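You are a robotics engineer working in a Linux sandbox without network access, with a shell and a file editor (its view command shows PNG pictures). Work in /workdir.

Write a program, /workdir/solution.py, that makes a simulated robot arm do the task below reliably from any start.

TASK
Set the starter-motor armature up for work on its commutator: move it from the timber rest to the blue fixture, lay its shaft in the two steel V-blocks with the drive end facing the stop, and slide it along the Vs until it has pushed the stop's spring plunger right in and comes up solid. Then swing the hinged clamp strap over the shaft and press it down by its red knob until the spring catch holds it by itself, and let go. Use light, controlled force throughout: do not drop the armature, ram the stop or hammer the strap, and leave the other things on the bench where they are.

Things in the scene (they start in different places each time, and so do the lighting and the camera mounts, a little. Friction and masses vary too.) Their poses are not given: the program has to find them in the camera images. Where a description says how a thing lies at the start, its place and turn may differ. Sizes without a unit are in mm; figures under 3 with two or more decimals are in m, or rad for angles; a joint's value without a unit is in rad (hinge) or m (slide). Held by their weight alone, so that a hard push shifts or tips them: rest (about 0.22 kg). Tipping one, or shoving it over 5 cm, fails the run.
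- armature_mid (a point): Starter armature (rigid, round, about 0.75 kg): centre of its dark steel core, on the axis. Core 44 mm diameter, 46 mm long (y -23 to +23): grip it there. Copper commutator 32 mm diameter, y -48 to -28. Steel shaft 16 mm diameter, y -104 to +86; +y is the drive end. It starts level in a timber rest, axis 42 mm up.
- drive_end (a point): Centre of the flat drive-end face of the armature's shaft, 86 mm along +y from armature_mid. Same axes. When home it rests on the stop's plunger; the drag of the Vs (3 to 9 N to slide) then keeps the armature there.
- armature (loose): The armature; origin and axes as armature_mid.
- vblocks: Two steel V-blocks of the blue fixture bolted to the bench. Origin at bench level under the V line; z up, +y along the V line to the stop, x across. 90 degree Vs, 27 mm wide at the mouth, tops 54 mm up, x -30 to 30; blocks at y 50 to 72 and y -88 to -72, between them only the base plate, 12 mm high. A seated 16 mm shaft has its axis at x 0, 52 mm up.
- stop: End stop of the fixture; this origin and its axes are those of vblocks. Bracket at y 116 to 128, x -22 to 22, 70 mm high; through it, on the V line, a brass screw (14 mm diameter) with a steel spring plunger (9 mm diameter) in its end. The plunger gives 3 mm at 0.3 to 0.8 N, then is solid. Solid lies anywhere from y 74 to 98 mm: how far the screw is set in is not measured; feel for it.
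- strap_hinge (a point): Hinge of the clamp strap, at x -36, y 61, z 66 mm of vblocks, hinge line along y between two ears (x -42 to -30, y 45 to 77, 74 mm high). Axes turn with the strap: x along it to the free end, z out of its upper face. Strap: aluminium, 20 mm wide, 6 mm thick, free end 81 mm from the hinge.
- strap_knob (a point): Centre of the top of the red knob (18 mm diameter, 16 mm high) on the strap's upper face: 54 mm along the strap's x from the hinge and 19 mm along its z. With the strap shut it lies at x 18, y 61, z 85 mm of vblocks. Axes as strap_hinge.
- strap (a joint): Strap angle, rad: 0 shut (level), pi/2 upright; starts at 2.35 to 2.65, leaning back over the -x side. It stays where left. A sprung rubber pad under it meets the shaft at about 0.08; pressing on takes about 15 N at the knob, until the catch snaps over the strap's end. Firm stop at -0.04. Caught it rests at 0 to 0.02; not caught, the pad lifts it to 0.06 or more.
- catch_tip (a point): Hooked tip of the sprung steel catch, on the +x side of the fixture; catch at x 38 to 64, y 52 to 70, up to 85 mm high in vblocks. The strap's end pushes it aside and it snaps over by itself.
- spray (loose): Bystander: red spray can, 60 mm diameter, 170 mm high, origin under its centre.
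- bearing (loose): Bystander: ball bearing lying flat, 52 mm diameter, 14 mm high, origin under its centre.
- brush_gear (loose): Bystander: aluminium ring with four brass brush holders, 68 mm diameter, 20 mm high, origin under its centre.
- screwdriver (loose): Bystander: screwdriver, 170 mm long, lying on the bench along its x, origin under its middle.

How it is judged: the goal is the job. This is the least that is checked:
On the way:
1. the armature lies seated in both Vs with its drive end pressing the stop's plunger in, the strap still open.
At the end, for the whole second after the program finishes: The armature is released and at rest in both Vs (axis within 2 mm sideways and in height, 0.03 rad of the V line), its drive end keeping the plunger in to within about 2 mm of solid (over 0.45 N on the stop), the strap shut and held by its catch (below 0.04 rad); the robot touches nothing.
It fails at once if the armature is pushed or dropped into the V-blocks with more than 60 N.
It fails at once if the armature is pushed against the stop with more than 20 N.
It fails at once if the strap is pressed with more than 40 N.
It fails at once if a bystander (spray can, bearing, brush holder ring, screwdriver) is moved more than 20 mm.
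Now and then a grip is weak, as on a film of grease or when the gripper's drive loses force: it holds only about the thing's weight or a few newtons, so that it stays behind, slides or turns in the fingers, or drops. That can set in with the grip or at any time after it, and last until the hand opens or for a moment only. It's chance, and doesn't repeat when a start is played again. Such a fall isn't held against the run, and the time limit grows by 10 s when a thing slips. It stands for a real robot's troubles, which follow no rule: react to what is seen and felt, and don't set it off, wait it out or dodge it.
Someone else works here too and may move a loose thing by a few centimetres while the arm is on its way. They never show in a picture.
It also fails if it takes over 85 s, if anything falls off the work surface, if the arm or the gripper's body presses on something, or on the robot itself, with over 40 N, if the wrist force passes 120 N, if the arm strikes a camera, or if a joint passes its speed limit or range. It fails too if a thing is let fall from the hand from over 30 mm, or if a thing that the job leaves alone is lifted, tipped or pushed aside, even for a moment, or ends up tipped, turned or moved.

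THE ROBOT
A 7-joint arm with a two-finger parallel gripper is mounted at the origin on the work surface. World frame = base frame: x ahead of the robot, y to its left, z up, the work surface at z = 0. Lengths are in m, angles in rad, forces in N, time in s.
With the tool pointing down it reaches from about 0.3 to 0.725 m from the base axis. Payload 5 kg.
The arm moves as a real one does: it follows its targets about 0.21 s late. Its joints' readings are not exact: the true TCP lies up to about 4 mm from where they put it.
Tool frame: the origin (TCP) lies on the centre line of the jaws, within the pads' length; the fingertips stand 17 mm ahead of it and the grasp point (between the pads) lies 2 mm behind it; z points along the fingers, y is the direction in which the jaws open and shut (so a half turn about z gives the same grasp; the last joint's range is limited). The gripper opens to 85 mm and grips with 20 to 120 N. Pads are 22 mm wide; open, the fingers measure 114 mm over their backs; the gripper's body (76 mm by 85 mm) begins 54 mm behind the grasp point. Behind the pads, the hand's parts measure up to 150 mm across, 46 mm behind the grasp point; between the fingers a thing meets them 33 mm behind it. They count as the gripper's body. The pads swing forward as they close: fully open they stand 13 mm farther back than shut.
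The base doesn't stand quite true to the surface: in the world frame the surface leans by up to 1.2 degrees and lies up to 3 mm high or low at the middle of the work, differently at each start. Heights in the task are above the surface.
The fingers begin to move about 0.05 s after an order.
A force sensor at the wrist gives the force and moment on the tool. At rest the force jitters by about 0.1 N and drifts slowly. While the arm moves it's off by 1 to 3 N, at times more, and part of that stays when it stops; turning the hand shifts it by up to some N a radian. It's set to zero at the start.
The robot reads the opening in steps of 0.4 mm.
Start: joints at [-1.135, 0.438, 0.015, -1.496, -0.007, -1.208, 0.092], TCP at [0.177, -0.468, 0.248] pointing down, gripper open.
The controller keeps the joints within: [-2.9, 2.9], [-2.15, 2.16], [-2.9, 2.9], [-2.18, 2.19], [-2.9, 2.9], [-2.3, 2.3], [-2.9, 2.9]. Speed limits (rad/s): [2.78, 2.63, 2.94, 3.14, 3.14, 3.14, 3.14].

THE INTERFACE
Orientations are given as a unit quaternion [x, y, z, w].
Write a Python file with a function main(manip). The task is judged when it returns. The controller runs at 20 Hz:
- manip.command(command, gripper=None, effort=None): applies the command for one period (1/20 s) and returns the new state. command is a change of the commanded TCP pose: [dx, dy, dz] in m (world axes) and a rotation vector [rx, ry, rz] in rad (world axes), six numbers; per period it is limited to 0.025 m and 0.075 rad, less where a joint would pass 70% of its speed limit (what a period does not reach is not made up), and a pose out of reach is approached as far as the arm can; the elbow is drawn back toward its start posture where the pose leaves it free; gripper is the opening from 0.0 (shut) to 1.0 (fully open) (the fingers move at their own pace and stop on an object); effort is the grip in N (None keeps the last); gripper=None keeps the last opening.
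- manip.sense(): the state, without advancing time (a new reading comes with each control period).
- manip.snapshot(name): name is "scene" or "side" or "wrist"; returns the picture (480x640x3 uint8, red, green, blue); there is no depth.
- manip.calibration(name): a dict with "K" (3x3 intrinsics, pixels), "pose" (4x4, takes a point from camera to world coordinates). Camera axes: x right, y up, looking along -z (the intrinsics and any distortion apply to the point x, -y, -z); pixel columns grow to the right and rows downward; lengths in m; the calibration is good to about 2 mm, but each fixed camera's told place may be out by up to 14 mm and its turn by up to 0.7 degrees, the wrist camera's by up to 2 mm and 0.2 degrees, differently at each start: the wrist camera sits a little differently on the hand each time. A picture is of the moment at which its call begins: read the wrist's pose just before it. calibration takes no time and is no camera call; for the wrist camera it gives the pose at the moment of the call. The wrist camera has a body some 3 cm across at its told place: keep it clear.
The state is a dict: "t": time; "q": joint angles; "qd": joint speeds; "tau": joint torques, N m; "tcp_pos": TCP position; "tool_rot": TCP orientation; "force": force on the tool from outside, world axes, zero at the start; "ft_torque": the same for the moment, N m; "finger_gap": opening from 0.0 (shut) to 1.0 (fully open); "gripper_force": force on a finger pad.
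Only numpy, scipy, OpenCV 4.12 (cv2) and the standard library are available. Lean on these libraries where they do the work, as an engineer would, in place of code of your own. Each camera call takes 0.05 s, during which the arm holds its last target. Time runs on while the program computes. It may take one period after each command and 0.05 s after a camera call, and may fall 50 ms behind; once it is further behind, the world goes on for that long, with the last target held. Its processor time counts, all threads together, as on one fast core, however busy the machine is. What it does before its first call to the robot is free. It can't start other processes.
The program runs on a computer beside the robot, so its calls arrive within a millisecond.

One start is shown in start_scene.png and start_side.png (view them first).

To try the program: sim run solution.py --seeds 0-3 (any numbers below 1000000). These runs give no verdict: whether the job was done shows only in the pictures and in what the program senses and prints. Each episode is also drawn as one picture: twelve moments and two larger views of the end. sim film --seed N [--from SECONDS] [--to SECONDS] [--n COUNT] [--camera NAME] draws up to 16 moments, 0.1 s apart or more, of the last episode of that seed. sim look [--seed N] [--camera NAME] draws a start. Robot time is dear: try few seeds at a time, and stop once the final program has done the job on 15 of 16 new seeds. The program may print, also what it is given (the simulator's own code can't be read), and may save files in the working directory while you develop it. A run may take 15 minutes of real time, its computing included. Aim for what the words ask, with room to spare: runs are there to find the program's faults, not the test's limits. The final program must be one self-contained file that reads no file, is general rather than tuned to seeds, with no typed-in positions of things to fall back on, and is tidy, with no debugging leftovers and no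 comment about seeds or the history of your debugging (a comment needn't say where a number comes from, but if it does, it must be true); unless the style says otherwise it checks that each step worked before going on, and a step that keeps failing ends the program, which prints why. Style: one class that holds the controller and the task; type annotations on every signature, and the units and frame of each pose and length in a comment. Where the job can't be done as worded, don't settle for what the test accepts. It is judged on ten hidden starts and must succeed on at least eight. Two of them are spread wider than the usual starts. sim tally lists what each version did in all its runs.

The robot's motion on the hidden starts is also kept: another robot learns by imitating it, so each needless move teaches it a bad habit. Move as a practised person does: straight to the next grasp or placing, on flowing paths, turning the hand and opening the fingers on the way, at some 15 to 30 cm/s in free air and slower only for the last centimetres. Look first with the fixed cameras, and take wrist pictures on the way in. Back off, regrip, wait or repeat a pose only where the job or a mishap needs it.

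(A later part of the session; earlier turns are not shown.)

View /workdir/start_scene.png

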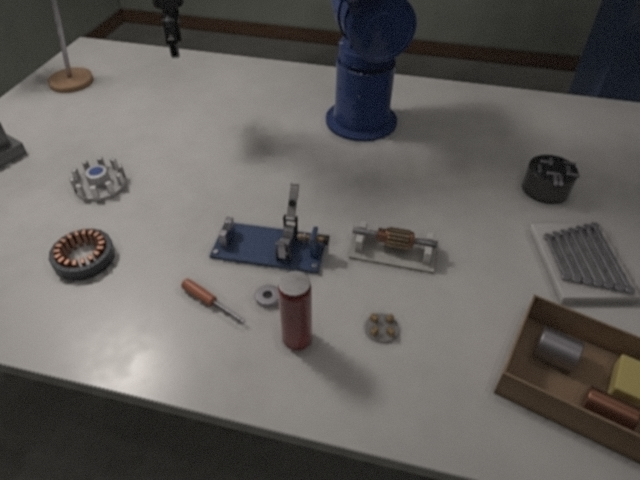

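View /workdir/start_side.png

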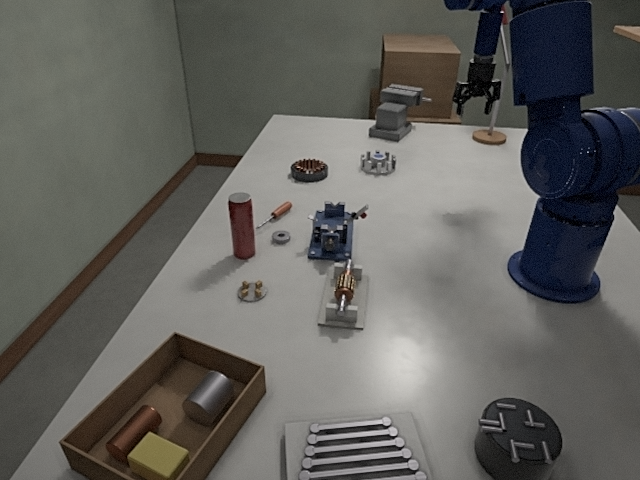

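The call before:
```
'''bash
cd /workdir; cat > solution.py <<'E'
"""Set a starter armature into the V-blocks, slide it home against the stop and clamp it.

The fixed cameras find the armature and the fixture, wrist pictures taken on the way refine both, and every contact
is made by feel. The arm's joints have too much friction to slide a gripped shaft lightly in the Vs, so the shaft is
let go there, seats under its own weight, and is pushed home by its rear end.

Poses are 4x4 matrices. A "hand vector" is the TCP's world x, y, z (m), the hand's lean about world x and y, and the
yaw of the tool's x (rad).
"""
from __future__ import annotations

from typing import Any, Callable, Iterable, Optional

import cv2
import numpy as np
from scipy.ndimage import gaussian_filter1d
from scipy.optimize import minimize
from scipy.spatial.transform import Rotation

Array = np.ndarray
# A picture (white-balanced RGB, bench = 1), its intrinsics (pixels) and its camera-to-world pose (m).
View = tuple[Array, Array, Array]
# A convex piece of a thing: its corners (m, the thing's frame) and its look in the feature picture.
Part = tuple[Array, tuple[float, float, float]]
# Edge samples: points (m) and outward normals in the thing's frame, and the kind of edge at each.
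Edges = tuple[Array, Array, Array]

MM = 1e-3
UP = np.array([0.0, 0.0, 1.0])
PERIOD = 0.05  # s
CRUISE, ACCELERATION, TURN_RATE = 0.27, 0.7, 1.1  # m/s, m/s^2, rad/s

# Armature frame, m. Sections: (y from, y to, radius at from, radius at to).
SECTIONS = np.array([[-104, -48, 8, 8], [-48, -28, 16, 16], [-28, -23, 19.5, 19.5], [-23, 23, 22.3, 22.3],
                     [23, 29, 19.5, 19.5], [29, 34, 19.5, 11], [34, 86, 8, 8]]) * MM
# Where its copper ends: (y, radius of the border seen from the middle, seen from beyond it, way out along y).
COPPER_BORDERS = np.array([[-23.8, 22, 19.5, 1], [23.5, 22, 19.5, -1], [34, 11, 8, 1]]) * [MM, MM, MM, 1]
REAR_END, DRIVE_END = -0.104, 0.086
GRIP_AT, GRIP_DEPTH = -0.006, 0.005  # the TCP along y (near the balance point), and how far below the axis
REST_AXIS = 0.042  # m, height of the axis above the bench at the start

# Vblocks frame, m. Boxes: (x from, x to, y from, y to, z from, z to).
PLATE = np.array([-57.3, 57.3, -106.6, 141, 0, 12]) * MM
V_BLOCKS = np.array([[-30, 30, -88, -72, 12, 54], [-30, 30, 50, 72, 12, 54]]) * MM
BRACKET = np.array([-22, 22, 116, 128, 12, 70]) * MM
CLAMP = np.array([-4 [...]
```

View /workdir/m.png

```text
seed 2: ran (24.58 s, 0.38 s of it while the program computed)
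  peaks (forces smoothed over 0.04 s; joint_speed as a share of its limit): {'wrist_N': 20.66, 'joint_speed': 0.29}
  printed:
    The armature is home and clamped.
    survey@0.0(0N) reach@0.4(2N) grip@4.7(14N) carry@5.1(12N) lower@7.9(7N) get_behind_shaft@9.2(2N) push_home@10.8(18N) get_behind_strap@15.2(2N) swing@17.8(8N) press@19.7(21N)
    d/r_4613151883.pkl
seed 2 drawn, picture: /workdir/pics/film_22_2.png
1 run
2.27 fix [ 502.2  -88.4   -6.2    6.6   -1.3 -306.6] [0.5 0.5 1.4 8.3 9.8 5.6]
2.58 fix [ 501.2  -88.0   -7.0    6.9    1.6 -305.3] [0.4 0.5 1.1 6.9 7.9 3.1]
2.88 fix [ 500.1  -87.6   -7.6    7.9    2.7 -304.4] [0.4 0.5 1.1 6.1 7.3 2.7]
3.17 fix [ 499.1  -87.5   -7.5    8.6    3.0 -303.9] [0.5 0.3 1.2 5.6 7.1 2.9]
3.48 arm [542.3 219.7  41.8   0.0   0.0  40.4] rel [-50.9 306.4  46.6  -8.7  -2.8 344.3]
3.77 arm [541.9 221.1  39.2   0.0   0.0  41.7] rel [-51.8 307.6  44.0  -8.7  -2.8 345.7]
4.08 arm [541.7 220.9  37.7   0.0   0.0  41.1] rel [-51.9 307.3  42.5  -8.7  -2.8 345.0]
4.38 arm [542.0 220.7  38.2   0.0   0.0  44.4] rel [-51.5 307.2  43.0  -8.7  -2.8 348.3]
5.38 follow 0.99 [-0.0 -0.0  0.0 -0.0  0.0 -0.0]
5.67 follow 0.98 [ 0.0  0.0  0.0 -0.0 -0.0  0.0]
5.97 follow 0.97 [ 0.0  0.0  0.0 -0.0 -0.0 -0.0]
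6.28 follow 0.96 [ 0.0  0.0  0.0 -0.0  0.0 -0.0]
6.58 follow 0.96 [ 0.0  0.0  0.0 -0.0 -0.0 -0.0]
6.58 fix [ 498.9  -88.9   -7.0    8.0    2.6 -304.1] [0.4 0.4 1.0 5.6 7.0 3.2]
6.88 follow 0.95 [ 0.0  0.0  0.0  0.0 -0.0 -0.0]
6.88 fix [ 499.8  -89.5   -7.0    8.9    2.5 -304.4] [0.4 0.7 0.8 5.3 7.0 2.8]
7.17 follow 0.93 [ 0.0  0.0  0.0 -0.0  0.0 -0.0]
7.17 fix [ 501.1  -89.5   -7.1    9.4    2.9 -304.0] [0.2 0.4 0.7 4.9 6.9 2.3]
7.47 follow 0.93 [ 0.0  0.0  0.0  0.0 -0.0 -0.0]
7.47 fix [ 501.7  -88.9   -7.7    9.8    3.3 -303.8] [0.2 0.2 0.8 4.7 6.7 2.3]
7.78 follow 0.93 [ 0.0  0.0  0.0 -0.0 -0.0 -0.0]
7.78 fix [ 501.9  -89.0   -7.8   10.7    5.4 -303.7] [0.2 0.2 0.5 3.9 5.3 2.1]
9.22 arm [ 496.5 -108.1   44.2    0.0    0.0 -304.9] rel [  0.2 -19.3  52.2  -9.7  -6.9  -1.2]
9.22 fix [ 501.9  -89.0   -7.5   11.0    6.6 -303.7] [0.2 0.2 0.5 3.4 4.7 2.1]
9.53 arm [ 496.3 -108.2   44.7    0.0    0.0 -304.8] rel [ -0.1 -19.5  52.4  -9.8  -8.1  -1.2]
9.53 fix [ 501.8  -89.0   -7.2   11.3    7.9 -303.6] [0.2 0.2 0.5 3.2 4.1 2.2]
9.82 arm [ 497.8 -108.6   45.3    0.0    0.0 -325.4] rel [  1.6 -19.4  52.7  -9.8  -9.6 -21.7]
9.82 fix [ 502.0  -89.0   -6.9   11.5    8.3 -303.8] [0.2 0.2 0.5 3.1 3.8 2.0]
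10.12 fix [ 502.5  -88.7   -7.1   11.6    8.3 -303.9] [0.2 0.3 0.7 3.1 3.8 2.4]
15.28 fix [ 503.3  -87.8   -7.1   11.8    8.3 -303.7] [0.4 0.4 0.7 3.3 3.8 3.0]
15.57 fix [ 503.6  -87.4   -7.0   11.8    8.2 -303.4] [0.4 0.4 0.8 3.4 3.9 3.3]
15.88 fix [ 503.1  -87.2   -7.1   12.0    8.1 -303.1] [0.4 0.4 0.8 3.5 3.7 3.5]
16.18 fix [ 501.8  -87.2   -7.6   12.2    8.1 -302.3] [0.3 0.3 0.8 3.5 3.6 3.0]
16.48 fix [ 500.3  -87.8   -7.3   12.5    8.5 -300.9] [0.2 0.2 0.6 3.2 3.5 2.5]
16.77 fix [ 499.2  -88.2   -7.2   12.7    8.8 -300.3] [0.2 0.4 1.2 3.3 3.6 2.2] [array([0.8, 0.1, 0.1])]
7.92 [  1.1 -28.8  60.9] [ 0.8  2.0 -8.8] F [-0.3 -0.4 -6.5] M [ 4.7  0.3 -1.0] 42.5 47
7.97 [  1.3 -28.9  58.6] [ 0.6  2.1 -6.8] F [-0.3 -0.4 -6.5] M [ 4.4  0.8 -1.5] 42.5 47
8.03 [  1.6 -29.1  56.9] [ 0.3  2.3 -5.4] F [-0.0 -0.3 -6.4] M [ 4.5 -1.7 -0.8] 42.5 47
8.07 [  1.8 -29.2  55.6] [ 0.1  2.4 -4.4] F [-0.2 -0.1 -6.2] M [5.4 0.2 1.0] 42.5 47
8.12 [  2.0 -29.3  54.7] [-0.1  2.5 -3.8] F [ 0.1 -0.4 -6.1] M [ 2.0 -0.1  0.0] 42.5 47
8.18 [  2.1 -29.0  54.0] [-0.2  2.2 -3.4] F [ 0.0 -0.6 -6.3] M [ 3.2 -0.2  1.7] 42.5 47
8.22 [  2.2 -28.3  53.4] [-0.3  1.5 -3.1] F [-0.1 -0.4 -6.3] M [3.1 1.6 1.3] 42.5 47
8.28 [  2.3 -27.6  52.8] [-0.3  0.8 -2.8] F [-0.2 -0.3 -6.5] M [ 6.6 -0.6  0.1] 42.5 47
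8.32 [  2.3 -27.1  52.2] [-0.3  0.3 -2.5] F [-0.0 -0.0 -6.4] M [5.3 0.3 0.9] 42.5 47
8.38 [  2.2 -26.9  51.7] [-0.3  0.1 -2.3] F [-0.1 -0.1 -6.5] M [ 5.4 -0.6 -1.2] 42.5 47
8.43 [  2.2 -26.8  51.3] [-0.3  0.0 -2.2] F [ 0.3 -0.3 -6.3] M [ 5.0  1.3 -0.1] 42.5 47
8.47 [  2.1 -26.9  50.9] [-0.2  0.1 -2.1] F [ 0.5 -0.4 -6.3] M [4.4 0.9 0.9] 42.5 47
8.53 [  2.1 -26.9  50.5] [-0.2  0.1 -2.0] F [ 0.3 -0.2 -6.4] M [ 3.3 -1.1 -0.1] 42.5 47
8.57 [  2.0 -27.0  50.1] [-0.1  0.2 -1.9] F [ 0.2 -0.3 -6.7] M [ 6.2 -1.2 -0.6] 42.5 47
8.62 [  2.0 -27.0  49.7] [-0.1  0.2 -1.8] F [ 0.1 -0.3 -6.5] M [ 1.8 -1.6 -0.7] 42.5 47
8.68 [  2.0 -27.0  49.4] [-0.1  0.2 -1.8] F [ 0.1 -0.1 -6.3] M [4.8 1.9 1.1] 42.5 47
8.72 [  2.0 -27.1  49.1] [-0.0  0.3 -1.8] F [ 0.4 -0.2 -6.7] M [ 2.9 -0.8 -0.6] 42.5 47
8.78 [  2.0 -27.1  48.7] [-0.0  0.3 -1.7] F [ 0.1 -0.4 -6.4] M [ 3.3 -0.2  0.1] 42.5 47
8.82 [  2.0 -27.1  48.4] [-0.0  0.3 -1.7] F [ 0.1 -0.4 -6.4] M [7.1 0.9 0.4] 42.5 47
8.88 [  1.9 -27.1  48.1] [-0.0  0.3 -1.7] F [ 0.2 -0.3 -6.4] M [5.1 0.4 0.4] 42.5 47
8.93 [  2.0 -27.1  47.8] [-0.1  0.3 -1.7] F [ 0.0 -0.4 -6.4] M [1.6 2.5 1.3] 42.5 47
8.97 [  2.1 -26.9  47.5] [-0.2  0.1 -1.7] F [ 0.5 -0.6 -5.9] M [ 2.5 -6.8 -2.3] 42.5 47
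9.03 [  2.3 -26.7  47.2] [-0.4 -0.1 -1.7] F [ 0.2 -1.7  0.0] M [-18.3  -5.2 -11.5] 42.5 47
9.07 [  2.4 -26.7  47.1] [-0.4 -0.1 -1.6] F [-1.0  0.3  8.8] M [ 12.3  13.8 -11.2] 42.5 48
9.12 [  2.4 -26.7  46.9] [-0.5 -0.1 -1.4] F [ 0.4 -0.3  0.5] M [ 0.1 -2.2  1.4] 48.4 0
9.18 [  2.5 -26.7  46.7] [-0.5 -0.1 -1.2] F [ 0.1 -0.2  0.1] M [ 0.5 -0.6 -0.1] 55.8 0
9.22 [  2.5 -26.7  46.5] [-0.6 -0.1  0.7] F [ 0.2 -0.2 -0.2] M [ 2.0 -0.8 -0.1] 63.2 0
9.32 [  2.4 -26.7  46.4] [-0.5 -0.0  7.2] F [ 0.1 -0.3  0.0] M [ 0.8 -0.0 -0.2] 67.9 0

9.38 [  2.4 -26.7  46.4] [-0.6  0.1 11.8] F [-0.0 -0.3  0.0] M [0.7 1.6 0.8] 67.9 0
9.53 [ -2.1 -27.3  50.1] [ 3.8  0.8 30.5] F [-0.2 -0.8 -1.5] M [-0.2  1.3  0.2] 67.9 0
9.72 [  0.1 -27.1  78.0] [ 1.4 -7.1 23.1] F [ 0.7 -0.5  0.0] M [ 1.5 -2.0 -2.0] 67.9 0
9.93 [  3.3 -37.0 100.5] [ -1.7 -33.2   3.3] F [-0.3 -0.5  0.6] M [ 3.6  0.1 -0.9] 67.9 0
10.07 [  2.1 -62.2 103.2] [ -0.2 -47.3   1.2] F [ 0.0 -0.1  0.7] M [ 3.1 -1.6  0.9] 55.0 0
10.28 [   2.4 -109.5  105.7] [ -0.2 -28.1  -5.4] F [ 0.2 -1.2 -0.0] M [-1.6 -0.6 -0.2] 25.0 0
10.43 [   3.0 -133.0  106.3] [ -0.5  -9.0 -20.4] F [ 0.0 -1.2  0.8] M [-6.7 -1.5  1.4] 2.3 0
10.62 [   4.4 -141.8   90.4] [ -1.7  -0.5 -18.7] F [-0.0 -0.2 -0.5] M [-0.6 -1.5  0.9] 0.0 0
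10.82 [   3.6 -141.3   73.4] [-0.9 -1.0 -6.2] F [-0.1 -0.5 -0.2] M [-0.1  0.0  1.1] 0.0 0

10.82 [   3.6 -141.3   73.4] [-0.9 -1.0 -6.2] F [-0.1 -0.5 -0.2] M [-0.1  0.0  1.1] 0.0 0
10.88 [   3.0 -141.5   71.3] [-0.2 -0.8 -4.1] F [-0.5 -0.3  0.1] M [-0.2  2.4  0.8] 0.0 0
10.93 [   2.9 -141.8   70.1] [-0.1 -0.6 -2.9] F [-0.0 -0.3  0.2] M [-1.3  1.5  1.5] 0.0 0
10.97 [   3.0 -142.0   69.5] [-0.3  0.1 -2.3] F [ 0.0 -0.1  0.1] M [-1.1 -0.3 -1.6] 0.0 0
11.03 [   3.3 -142.2   69.3] [-0.6  0.7 -2.0] F [-0.0 -0.3  0.2] M [ 0.1 -0.5  0.9] 0.0 0
11.07 [   3.5 -142.3   69.1] [-0.7  1.2 -1.9] F [ 0.1 -0.3  0.2] M [-1.4  0.0 -0.3] 0.0 0
11.12 [   3.5 -142.2   69.0] [-0.8  1.5 -1.8] F [-0.0 -0.2  0.2] M [-1.2 -1.3  1.3] 0.0 0
11.18 [   3.5 -142.2   68.8] [-0.7  1.8 -1.6] F [-0.1 -0.2  0.1] M [-0.5  0.7  1.4] 0.0 0
11.22 [   3.3 -142.1   68.6] [-0.6  2.2 -1.4] F [ 0.1 -0.3  0.2] M [-0.5 -1.4  0.9] 0.0 0
11.28 [   3.2 -142.1   68.4] [-0.4  2.6 -1.2] F [-0.1 -0.1  0.3] M [-0.7  0.1 -0.3] 0.0 0
11.32 [   3.0 -142.1   68.2] [-0.2  2.9 -1.0] F [-0.2 -0.3  0.2] M [-0.3 -0.6 -0.2] 0.0 0
11.38 [   2.9 -142.1   68.1] [-0.1  3.3 -0.9] F [ 0.0 -0.5  0.0] M [-0.4 -0.6  1.1] 0.0 0
11.43 [   2.8 -142.0   68.0] [-0.0  3.7 -0.8] F [-0.0 -0.2  0.2] M [ 0.1 -0.5  1.7] 0.0 0
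11.47 [   2.7 -142.0   67.9] [ 0.1  4.1 -0.7] F [-0.1 -0.5  0.2] M [-2.3  0.3  1.4] 0.0 0
11.53 [   2.6 -141.7   67.9] [ 0.1  4.2 -0.6] F [-0.0 -0.4 -0.1] M [-1.9  0.2  1.3] 0.0 0
11.57 [   2.6 -141.1   67.8] [ 0.1  4.0 -0.6] F [ 0.1 -0.4 -0.0] M [-2.5 -0.3 -0.8] 0.0 0
11.62 [   2.7 -140.3   67.7] [ 0.1  3.6 -0.5] F [ 0.2 -0.2 -0.2] M [-1.9 -0.5 -0.6] 0.0 0
11.68 [   2.7 -139.4   67.7] [ 0.0  3.1 -0.5] F [-0.2 -0.4 -0.1] M [ 0.1 -0.2  1.5] 0.0 0
11.72 [   2.8 -138.6   67.6] [ 0.0  2.7 -0.4] F [-0.0 -0.1  0.4] M [-1.2 -1.7  0.9] 0.0 0
11.78 [   2.8 -137.9   67.6] [-0.0  2.3 -0.3] F [ 0.1 -0.2  0.2] M [1.1 1.5 0.1] 0.0 0
11.82 [   2.8 -137.2   67.5] [-0.0  2.1 -0.3] F [ 0.1 -0.5  0.2] M [-2.0 -0.4  0.3] 0.0 0
11.88 [   2.8 -136.7   67.5] [-0.0  2.0 -0.2] F [ 0.2 -0.3  0.2] M [-0.0 -1.8  1.8] 0.0 0
11.93 [   2.8 -136.2   67.4] [-0.0  1.9 -0.2] F [ 0.1 -0.4  0.2] M [-3.6  0.1 -1.1] 0.0 0
11.97 [   2.8 -135.9   67.4] [-0.0  2.0 -0.1] F [-0.1 -5.0  0.8] M [-94.8   4.8  -0.7] 0.0 3
12.03 [   2.8 -135.6   67.3] [-0.0  2.1 -0.1] F [-0.2 -6.0  1.4] M [-107.0    3.9    0.2] 0.0 3
12.07 [   2.8 -135.3   67.3] [-0.0  2.2 -0.1] F [-0.2 -6.6  2.2] M [-118.7    5.3   -1.4] 0.0 3
12.12 [   2.8 -135.0   67.3] [ 0.0  2.3 -0.0] F [-0.2 -7.3  2.8] M [-129.3    6.6   -0.1] 0.0 3
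12.18 [   2.8 -134.7   67.2] [0.0 2.3 0.1] F [-0.4 -7.8  3.6] M [-141.1    8.5    0.6] 0.0 4
12.22 [   2.8 -134.3   67.2] [0.0 2.4 0.2] F [-0.1 -8.6  4.5] M [-149.5    8.4    0.9] 0.0 4
12.28 [   2.8 -133.9   67.2] [0.0 2.4 0.4] F [-0.4 -9.3  5.3] M [-160.7    9.2   -0.0] 0.0 4
12.32 [   2.8 -133.6   67.2] [0.0 2.4 0.5] F [-0.5 -9.6  6.0] M [-169.4    9.4    1.1] 0.0 5
12.38 [   2.8 -133.2   67.1] [0.0 2.5 0.7] F [ -0.6 -10.0   6.6] M [-179.5   10.0   -0.8] 0.0 5
12.43 [   2.8 -132.8   67.1] [0.0 2.5 0.9] F [ -0.7 -10.4   7.4] M [-188.0   13.0    0.2] 0.0 5
12.47 [   2.8 -132.5   67.1] [0.0 2.5 1.1] F [ -0.8 -11.3   8.0] M [-197.8   14.7    1.2] 0.0 5
12.53 [   2.8 -132.1   67.1] [0.0 2.6 1.2] F [ -0.8 -11.8   8.5] M [-203.8   18.5    1.5] 0.0 6
12.57 [   2.8 -131.7   67.1] [0.0 2.6 1.4] F [ -0.4 -10.7   7.3] M [-189.8    9.6    1.3] 0.0 5
12.62 [   2.8 -131.3   67.0] [0.0 2.6 1.6] F [ -0.7 -11.8   8.7] M [-203.3   11.2    1.1] 0.0 6
12.68 [   2.8 -130.9   67.0] [0.0 2.6 1.7] F [ -0.6 -11.7   7.9] M [-202.6   12.0   -1.3] 0.0 6
12.72 [   2.8 -130.5   67.0] [0.0 2.6 1.9] F [ -0.4 -11.7   8.7] M [-203.2   12.1    0.4] 0.0 6
12.78 [   2.8 -130.1   67.0] [0.0 2.6 2.1] F [ -0.8 -11.9   9.2] M [-211.2   13.9    0.6] 0.0 6
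12.82 [   2.8 -129.7   66.9] [0.0 2.6 2.3] F [ -0.6 -11.4   8.5] M [-201.3    9.0   -0.9] 0.0 6
12.88 [   2.8 -129.3   66.9] [0.0 2.6 2.4] F [ -1.0 -11.9   9.3] M [-210.3   13.1    0.2] 0.0 6
12.93 [   2.8 -128.9   66.9] [0.0 2.6 2.6] F [ -0.8 -11.3   8.1] M [-197.6    9.6   -1.2] 0.0 5
12.97 [   2.8 -128.5   66.9] [0.0 2.6 2.8] F [ -0.7 -12.0   9.0] M [-209.7   11.9   -0.0] 0.0 6
13.03 [   2.8 -128.1   66.8] [0.0 2.6 3.0] F [ -0.7 -11.2   8.3] M [-198.7   10.3    0.9] 0.0 5
13.07 [   2.8 -127.7   66.8] [0.0 2.6 3.1] F [ -0.5 -11.8   8.9] M [-207.1   12.3   -0.7] 0.0 6
13.12 [   2.8 -127.3   66.8] [0.0 2.6 3.3] F [ -0.4 -10.7   8.3] M [-191.1    5.5    1.1] 0.0 5
13.18 [   2.8 -126.9   66.8] [0.0 2.6 3.5] F [ -0.6 -11.8   8.8] M [-207.2    9.0   -0.1] 0.0 6
13.22 [   2.8 -126.5   66.7] [0.0 2.6 3.7] F [ -0.4 -10.6   7.7] M [-189.0    4.4    2.1] 0.0 5
13.28 [   2.8 -126.1   66.7] [0.0 2.6 3.8] F [ -0.6 -11.4   8.9] M [-206.3    9.4    1.8] 0.0 6
13.32 [   2.8 -125.7   66.7] [0.0 2.5 4.0] F [ -0.4 -10.8   7.9] M [-192.6    6.5    1.5] 0.0 5
13.38 [   2.8 -125.3   66.7] [0.0 2.5 4.2] F [ -0.4 -11.5   8.5] M [-203.4    9.3    1.0] 0.0 6
13.43 [   2.8 -124.9   66.6] [0.0 2.5 4.4] F [ -0.4 -11.1   7.8] M [-193.3    6.8    1.6] 0.0 5
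13.47 [   2.8 -124.5   66.6] [0.0 2.5 4.5] F [ -0.1 -11.3   7.3] M [-196.5    4.6    1.8] 0.0 5
13.53 [   2.8 -124.0   66.6] [0.0 2.5 4.7] F [ -0.3 -11.2   8.0] M [-195.1    4.0   -0.6] 0.0 5
13.57 [   2.8 -123.6   66.6] [0.0 2.5 4.9] F [ -0.4 -10.6   6.9] M [-184.1    3.7   -0.3] 0.0 5
13.62 [   2.8 -123.2   66.6] [0.0 2.5 5.0] F [ -0.5 -10.5   6.5] M [-181.4    9.6    0.7] 0.0 5
13.68 [   2.8 -122.7   66.7] [0.0 2.4 5.0] F [-0.6 -7.0  2.1] M [-122.5   12.8    2.5] 0.0 3
13.72 [   2.8 -122.1   66.8] [0.1 2.2 4.9] F [-0.2 -4.9 -1.0] M [-84.2  -0.8   0.6] 0.0 2
13.78 [   2.7 -121.3   66.9] [0.1 1.8 4.9] F [ 0.4 -3.3 -2.1] M [-61.3  -4.7   0.6] 0.0 2
13.82 [   2.8 -120.7   67.2] [0.0 1.6 4.5] F [-0.4 -3.9 -2.4] M [-65.2   8.3   0.5] 0.0 2
13.88 [   3.1 -120.2   67.8] [-0.3  1.5  3.9] F [-0.7 -3.6 -2.5] M [-64.1  10.1   2.2] 0.0 2
13.93 [   3.5 -119.7   68.6] [-0.7  1.4  3.0] F [-0.6 -3.3 -2.0] M [-66.0  12.8   1.5] 0.0 2
13.97 [   3.7 -119.3   69.6] [-0.8  1.3  2.0] F [-0.3 -3.2 -2.0] M [-61.5   3.6   0.9] 0.0 2
14.03 [   3.6 -118.8   70.4] [-0.8  1.3  1.1] F [-0.3 -3.8 -2.3] M [-64.7   3.5   0.1] 0.0 2
14.07 [   3.8 -118.4   71.1] [-1.0  1.3  0.4] F [-0.1 -3.2 -1.9] M [-60.4   5.4   0.7] 0.0 2
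14.12 [   3.9 -118.0   71.5] [-1.1  1.3 -0.1] F [-0.2 -3.4 -2.2] M [-63.8   5.7   1.9] 0.0 2
14.18 [   4.0 -117.6   71.7] [-1.1  1.3 -0.4] F [-0.3 -3.5 -2.0] M [-67.1   8.0  -0.6] 0.0 2
14.22 [   4.0 -117.2   71.8] [-1.1  1.3 -0.5] F [ 0.0 -3.5 -2.2] M [-63.6   0.9  -0.5] 0.0 2
14.28 [   3.8 -116.8   71.7] [-0.9  1.3 -0.5] F [ 2.0 -4.8 -0.5] M [-88.7 -40.0  -3.9] -0.0 2
14.32 [   3.7 -116.4   71.7] [-0.8  1.3 -0.4] F [ 3.0 -5.3  0.5] M [-98.7 -55.9  -3.8] -0.0 3
14.38 [   3.7 -116.1   71.7] [-0.7  1.3 -0.5] F [ 2.6 -5.1 -0.1] M [-93.0 -50.3  -1.3] -0.0 2
14.43 [   3.7 -115.7   71.7] [-0.7  1.3 -0.5] F [ 2.4 -5.0 -0.1] M [-91.0 -44.6  -2.2] -0.0 2
14.47 [   3.7 -115.3   71.7] [-0.6  1.4 -0.5] F [ 2.3 -5.2 -0.0] M [-92.8 -49.1  -3.1] -0.0 2
14.53 [   3.7 -114.9   71.7] [-0.6  1.4 -0.5] F [ 1.9 -5.6 -0.1] M [-100.9  -43.9   -1.5] -0.0 3
14.57 [   3.7 -114.5   71.7] [-0.6  1.4 -0.4] F [ 1.6 -5.6  0.3] M [-103.1  -33.8   -3.9] -0.0 3
14.62 [   3.7 -114.1   71.7] [-0.5  1.4 -0.4] F [ 1.3 -5.8  0.5] M [-108.8  -28.9   -1.5] -0.0 3
14.68 [   3.8 -113.8   71.7] [-0.5  1.4 -0.4] F [ 1.2 -6.0  0.7] M [-113.6  -25.0   -1.3] -0.0 3
14.72 [   3.8 -113.4   71.7] [-0.5  1.5 -0.4] F [ 1.0 -6.5  1.1] M [-118.7  -20.9   -1.1] -0.0 3
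14.78 [   3.8 -113.0   71.7] [-0.6  1.5 -0.4] F [ 0.7 -6.8  1.4] M [-125.6  -18.5   -0.6] -0.0 3
14.82 [   3.8 -112.6   71.6] [-0.6  1.5 -0.4] F [ 0.7 -7.2  1.6] M [-131.4  -18.0    1.6] -0.0 3
14.88 [   3.8 -112.3   71.6] [-0.6  1.5 -0.3] F [ 0.7 -7.6  2.0] M [-139.5  -17.1   -1.7] -0.0 4
14.93 [   3.8 -111.9   71.6] [-0.5  1.6 -0.3] F [  0.5 -10.2   2.4] M [-187.9  -16.6   -0.6] -0.0 5
14.97 [   3.8 -111.7   71.6] [-0.5  1.7 -0.2] F [  0.7 -13.5   2.8] M [-247.6  -20.3   -1.0] -0.0 7
15.03 [   3.8 -111.5   71.6] [-0.6 -4.5 -0.2] F [  0.8 -17.5   2.9] M [-326.1  -21.1   -3.3] -0.0 9
15.07 [   3.8 -111.4   71.6] [-0.6 -6.0 -0.2] F [  0.9 -17.9   3.0] M [-335.4  -19.0   -1.7] -0.0 9
15.12 [   3.8 -111.4   71.6] [-0.6 -7.5 -0.2] F [  0.9 -17.8   3.0] M [-333.9  -20.5   -0.0] -0.0 9
15.18 [   3.8 -111.6   71.6] [-0.6 -8.9 -0.2] F [  1.0 -11.2   3.0] M [-211.7  -26.8    0.3] -0.0 6
15.22 [   3.6 -112.1   71.5] [-0.4 -9.8 -0.1] F [-0.4  0.4 -0.3] M [3.3 3.2 1.5] 0.0 0
15.28 [   3.5 -113.2   71.5] [-0.4 -8.7  1.6] F [-0.1  0.1 -0.1] M [ 0.5 -3.2  1.8] 0.0 0
15.38 [   2.0 -116.5   71.6] [ 1.3 -5.0  7.8] F [-0.4  0.2  0.3] M [-1.9  0.7  0.3] 0.0 0
15.43 [   1.1 -118.1   71.9] [ 2.2 -3.1 12.0] F [ 0.3 -0.1 -0.2] M [-1.7 -4.2 -0.0] 0.0 0
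15.47 [  -0.3 -119.2   73.1] [ 3.5 -1.6 16.5] F [-0.3 -0.9  0.0] M [-2.0 -1.1  1.6] 0.0 0
15.53 [  -1.1 -120.0   75.6] [ 4.0 -0.4 20.9] F [-0.5 -1.0 -0.9] M [-0.6  1.6  1.0] 0.0 0
15.57 [  -0.9 -120.3   79.8] [ 2.6  1.1 23.1] F [-0.6 -0.2 -0.1] M [-1.4  0.3  0.6] 0.0 0
15.68 [   1.2 -120.3   91.3] [-4.2  5.8 19.1] F [ 0.4  0.6 -0.0] M [-0.8 -3.1  1.2] 0.0 0
15.72 [   1.7 -120.2   96.9] [-9.0  9.9 15.8] F [0.6 0.0 0.4] M [-1.8 -3.2  0.5] 0.0 0

17.82 [-126.9   59.2   78.0] [ 0.7  1.8 -3.2] F [ 0.1  0.4 -0.0] M [-1.9  1.0  2.1] 0.0 0
17.93 [-127.5   59.4   76.3] [4.1 1.6 2.0] F [-0.1  0.2 -0.0] M [-2.2 -0.3 -1.0] 0.0 0
18.02 [-127.2   59.6   76.5] [7.7 1.4 8.7] F [-0.9 -0.7  0.2] M [-3.2  5.4  1.3] 0.0 0
18.12 [-122.8   60.4   79.7] [ 8.6  0.6 15.0] F [-0.1  0.4  0.0] M [-0.7 -0.3 -0.0] 0.0 0
18.23 [-119.5   60.4   84.7] [11.6  0.6 19.0] F [ 0.5  0.1 -0.6] M [-2.4  0.1 -2.4] 0.0 0
18.32 [-114.2   61.6   93.0] [12.9 -0.6 19.5] F [0.5 0.4 0.3] M [ 0.6 -0.8 -0.7] 0.0 0
18.43 [-108.0   63.0  102.4] [13.3 -2.0 18.8] F [-1.6  0.2 -0.2] M [-5.2 24.5  0.6] 0.0 1
18.52 [-101.8   63.5  111.2] [14.9 -2.5 17.7] F [-2.0  1.2 -2.6] M [-2.2 39.3 -0.4] 0.0 1
18.62 [-95.2  63.5 119.4] [17.9 -2.5 14.6] F [-5.5  0.7  1.8] M [11.6 94.7 -2.3] -0.0 3
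18.73 [-87.0  63.6 127.2] [20.2 -2.6  9.8] F [-6.7  0.7  4.7] M [ -6.4 124.4  -2.3] -0.0 3
18.82 [-75.6  64.0 135.4] [19.5 -3.0  4.4] F [-1.6 -0.1 -0.3] M [-27.1  34.3  -2.2] 0.0 1
18.93 [-64.5  64.5 140.6] [19.3 -3.5  0.3] F [-1.5  0.0 -1.1] M [-7.3 24.9  0.1] 0.0 1
19.02 [-54.3  64.6 142.9] [20.0 -3.6 -2.9] F [-1.9 -0.3 -0.3] M [-10.0  28.1  -2.4] 0.0 1
19.12 [-43.8  64.8 143.5] [20.0 -3.8 -6.5] F [-0.7 -0.9  0.8] M [-15.9  23.8  -3.1] 0.0 1
19.23 [-33.4  65.1 142.4] [ 19.5  -4.1 -10.1] F [-1.0 -0.8  0.7] M [-12.8  20.2  -0.9] 0.0 0
19.32 [-23.0  64.9 139.6] [ 18.2  -3.9 -13.2] F [-1.1  0.6  0.6] M [ 9.5 17.3  1.1] -0.0 0
19.43 [-13.1  63.5 134.9] [ 14.4  -2.5 -14.0] F [-0.7  0.9  0.1] M [12.6  7.4 -1.3] -0.0 1
19.52 [ -5.2  61.8 128.2] [ 10.1  -0.8 -11.3] F [0.1 0.3 0.9] M [ 7.6 -1.1 -0.0] -0.0 0
19.62 [ -0.4  60.6 121.7] [ 7.3  0.4 -7.3] F [ 0.6 -0.1  0.3] M [ 2.8 -5.1  1.0] -0.0 0

19.68 [  1.2  60.5 119.3] [ 6.0  0.5 -5.3] F [ 0.5 -0.1  0.5] M [-1.8 -6.1 -0.7] -0.0 0
19.73 [  2.5  60.7 117.4] [ 4.9  0.3 -3.9] F [ 0.1 -0.6  0.4] M [-6.1 -0.9  0.6] 0.0 0
19.77 [  3.4  61.0 116.1] [ 4.1 -0.0 -3.1] F [ 0.2 -0.1  0.2] M [-4.7  1.4 -0.5] -0.0 0
19.82 [  4.2  61.3 115.3] [ 3.5 -0.3 -2.7] F [-0.1  0.1  0.2] M [-2.9  0.0  0.2] 0.0 0
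19.88 [  4.9  61.5 114.8] [ 3.0 -0.5 -2.6] F [-0.4  0.6  0.0] M [ 1.0  0.5 -0.4] 0.0 0
19.93 [  5.5  61.0 114.5] [ 2.5  0.0 -2.8] F [-0.5  0.6 -0.0] M [3.3 1.0 0.2] 0.0 0
19.98 [  6.0  59.8 114.2] [ 2.2  1.2 -3.0] F [-0.1  0.2  0.2] M [ 1.0 -1.9  0.5] 0.0 0
20.02 [  6.9  58.5 113.9] [ 1.4  2.5 -3.1] F [-0.3  0.2  0.5] M [-0.5  0.5  1.1] 0.0 0
20.07 [  8.0  57.5 113.6] [ 0.5  3.5 -3.2] F [-0.0 -0.1  0.3] M [-2.1 -0.1  0.7] 0.0 0
20.12 [  8.4  57.1 113.1] [ 0.2  3.9 -3.1] F [ 0.0 -0.2  0.2] M [-3.2 -1.8 -1.1] 0.0 0
20.18 [  8.5  57.6 112.4] [ 0.3  3.4 -3.0] F [-0.2 -2.0  3.4] M [-49.0  -0.5  -3.5] 0.0 2
20.23 [  8.7  57.9 111.9] [ 0.3  3.1 -2.9] F [-0.3 -3.7  6.1] M [-83.9  -1.7  -4.2] 0.0 3
20.27 [  8.9  58.2 111.5] [ 0.3  2.7 -2.9] F [-0.4 -4.8  7.7] M [-100.8   -1.0   -4.7] 0.0 4
20.32 [  9.0  58.4 111.1] [ 0.2  2.5 -3.0] F [-0.5 -5.6  9.3] M [-111.1    1.8   -4.7] 0.0 5
20.38 [  9.2  58.3 110.7] [ 0.2  2.4 -3.0] F [-1.0 -5.1 10.6] M [-103.7    9.6   -3.6] 0.0 5
20.43 [  9.4  58.3 110.4] [ 0.2  2.3 -3.1] F [-1.8 -4.8 12.8] M [-96.9  20.9  -2.7] -0.0 6
20.48 [  9.6  58.3 110.0] [ 0.2  2.2 -3.2] F [-1.7 -4.2 12.6] M [-89.0  20.5  -3.1] -0.0 6
20.52 [  9.8  58.3 109.6] [ 0.1  2.1 -3.2] F [-1.0 -4.4  8.3] M [-89.1   4.0  -4.6] -0.0 4
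20.57 [ 10.0  58.3 109.0] [ 0.0  2.0 -3.1] F [ 0.2 -3.0  4.8] M [-64.9 -13.1  -4.4] -0.0 3
20.62 [ 10.2  58.4 108.5] [-0.0  1.9 -3.1] F [ 0.5 -3.6  8.6] M [-76.3 -24.5  -4.6] -0.0 4
20.68 [ 10.4  58.3 108.1] [-0.1  1.9 -3.1] F [ 0.3 -3.1  9.1] M [-67.9 -15.3  -3.1] -0.0 5
20.73 [ 10.6  58.3 107.7] [-0.1  1.9 -3.1] F [ 0.2 -2.9  9.4] M [-64.8 -10.4  -3.6] -0.0 5
20.77 [ 10.8  58.3 107.2] [-0.1  1.9 -3.2] F [ 0.1 -2.7  9.2] M [-59.7 -12.8  -2.2] -0.0 5
20.82 [ 11.0  58.3 106.8] [-0.2  1.8 -3.2] F [ 0.1 -2.7  9.2] M [-56.0 -14.9  -3.2] -0.0 4
20.88 [ 11.2  58.3 106.4] [-0.2  1.8 -3.2] F [ 0.6 -2.7  8.4] M [-55.7 -20.6  -2.9] -0.0 4
20.93 [ 11.4  58.3 105.9] [-0.2  1.7 -3.1] F [ 1.0 -2.5  7.8] M [-53.9 -28.1  -2.3] -0.0 4
20.98 [ 11.6  58.3 105.4] [-0.3  1.7 -3.0] F [ 1.5 -2.4  6.6] M [-51.6 -33.0   0.2] -0.0 3
21.02 [ 11.7  58.3 105.0] [-0.4  1.7 -2.8] F [ 1.1 -1.8  9.6] M [-46.3 -29.0  -1.1] -0.0 5
21.07 [ 11.9  58.2 104.6] [-0.5  1.7 -2.6] F [ 0.9 -1.7  9.9] M [-42.6 -23.6   0.3] -0.0 5
21.12 [ 12.0  58.2 104.3] [-0.5  1.7 -2.5] F [ 0.7 -1.8 10.2] M [-39.1 -19.9  -2.5] -0.0 5
21.18 [ 12.1  58.2 104.0] [-0.6  1.7 -2.4] F [ 0.5 -1.7 10.4] M [-38.4 -18.1   0.4] -0.0 5
21.23 [ 12.2  58.2 103.7] [-0.6  1.7 -2.3] F [ 0.2 -1.6 10.7] M [-34.8 -16.0   0.2] -0.0 5
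21.27 [ 12.3  58.2 103.5] [-0.6  1.6 -2.3] F [ 0.2 -1.3 11.0] M [-33.8 -11.4  -1.2] -0.0 5
21.32 [ 12.4  58.2 103.3] [-0.6  1.6 -2.3] F [ 0.3 -1.4 11.3] M [-34.7 -10.2  -1.5] -0.0 6
21.38 [ 12.5  58.2 103.1] [-0.6  1.6 -2.3] F [ 0.1 -1.2 11.5] M [-32.0  -8.2  -2.2] -0.0 6
21.43 [ 12.6  58.2 102.9] [-0.6  1.6 -2.3] F [ 0.1 -1.3 11.7] M [-32.5  -7.2  -2.2] -0.0 6
21.48 [ 12.6  58.2 102.7] [-0.7  1.6 -2.3] F [-0.2 -1.3 12.9] M [-29.8  -2.0  -1.6] -0.0 6
21.52 [ 12.7  58.2 102.5] [-0.6  1.6 -2.4] F [-1.6 -0.9 17.9] M [-23.5  23.6  -1.6] -0.0 9
21.57 [ 12.7  58.2 102.5] [-0.7  1.6  0.7] F [-3.9 -1.2 20.9] M [-24.4  66.1  -0.5] -0.0 10
21.62 [ 12.8  58.2 102.5] [-0.7  1.6  1.7] F [-6.2 -1.6 19.2] M [-37.3 109.8  -1.1] -0.0 10
21.68 [ 12.8  58.3 102.6] [-0.8  1.6  2.6] F [-7.4 -2.7 15.2] M [-57.5 138.3  -1.4] -0.0 8
21.73 [ 12.9  58.3 102.7] [-0.8  1.5  3.5] F [-6.4 -2.7 11.6] M [-55.8 122.7  -1.1] -0.0 6
21.77 [ 13.2  58.4 102.9] [-1.1  1.4  3.7] F [-4.6 -2.1  7.3] M [-42.4  84.8  -1.2] -0.0 4
21.82 [ 13.6  58.7 103.2] [-1.6  1.2  3.8] F [-4.0 -2.1  6.8] M [-40.9  81.7  -0.8] -0.0 3
21.88 [ 14.1  59.0 103.5] [-2.1  0.9  3.9] F [-3.5 -2.0  6.7] M [-37.3  77.8  -2.4] -0.0 3
21.93 [ 14.0  59.0 103.8] [-2.0  0.9  4.0] F [-2.5 -1.4  6.7] M [-30.7  45.8  -0.6] -0.0 3
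21.98 [ 14.0  59.0 104.0] [-1.9  0.9  4.1] F [-2.7 -1.7  6.2] M [-30.5  54.5   0.1] -0.0 3
22.02 [ 13.9  59.0 104.3] [-1.8  0.9  4.3] F [-2.4 -1.5  6.0] M [-26.0  48.6  -2.3] -0.0 3
22.07 [ 13.8  59.0 104.5] [-1.8  0.9  4.5] F [-2.0 -1.1  5.6] M [-21.8  41.6  -0.2] -0.0 3
22.12 [ 13.7  59.0 104.6] [-1.7  0.9  4.7] F [-2.0 -1.0  5.5] M [-22.7  38.0   0.2] -0.0 3
22.18 [ 13.7  59.0 104.8] [-1.6  0.9  4.9] F [-1.8 -0.9  5.2] M [-21.0  33.7  -0.1] -0.0 3
22.23 [ 13.6  59.0 105.0] [-1.5  0.9  5.1] F [-1.5 -0.8  4.8] M [-17.6  28.0   0.3] -0.0 2
22.27 [ 13.4  59.0 105.2] [-1.4  0.9  5.3] F [ 1.7 -0.8  2.6] M [-11.1 -33.5  -0.1] -0.0 1
22.32 [ 12.8  59.0 105.4] [-0.8  0.8  5.5] F [0.1 0.0 0.2] M [-2.6 -0.6  0.2] -0.0 0
22.38 [ 12.2  59.1 106.0] [-0.2  0.7  5.4] F [ 0.2 -0.0 -0.0] M [-1.6 -0.0 -2.1] 0.0 0
22.43 [ 12.0  59.2 107.0] [0.0 0.6 4.8] F [-0.0 -0.2 -0.1] M [-1.8 -1.4  0.9] 0.0 0
22.48 [ 12.1  59.4 108.3] [-0.0  0.5  3.9] F [-0.1  0.1 -0.0] M [-1.4 -0.5  0.7] 0.0 0
```

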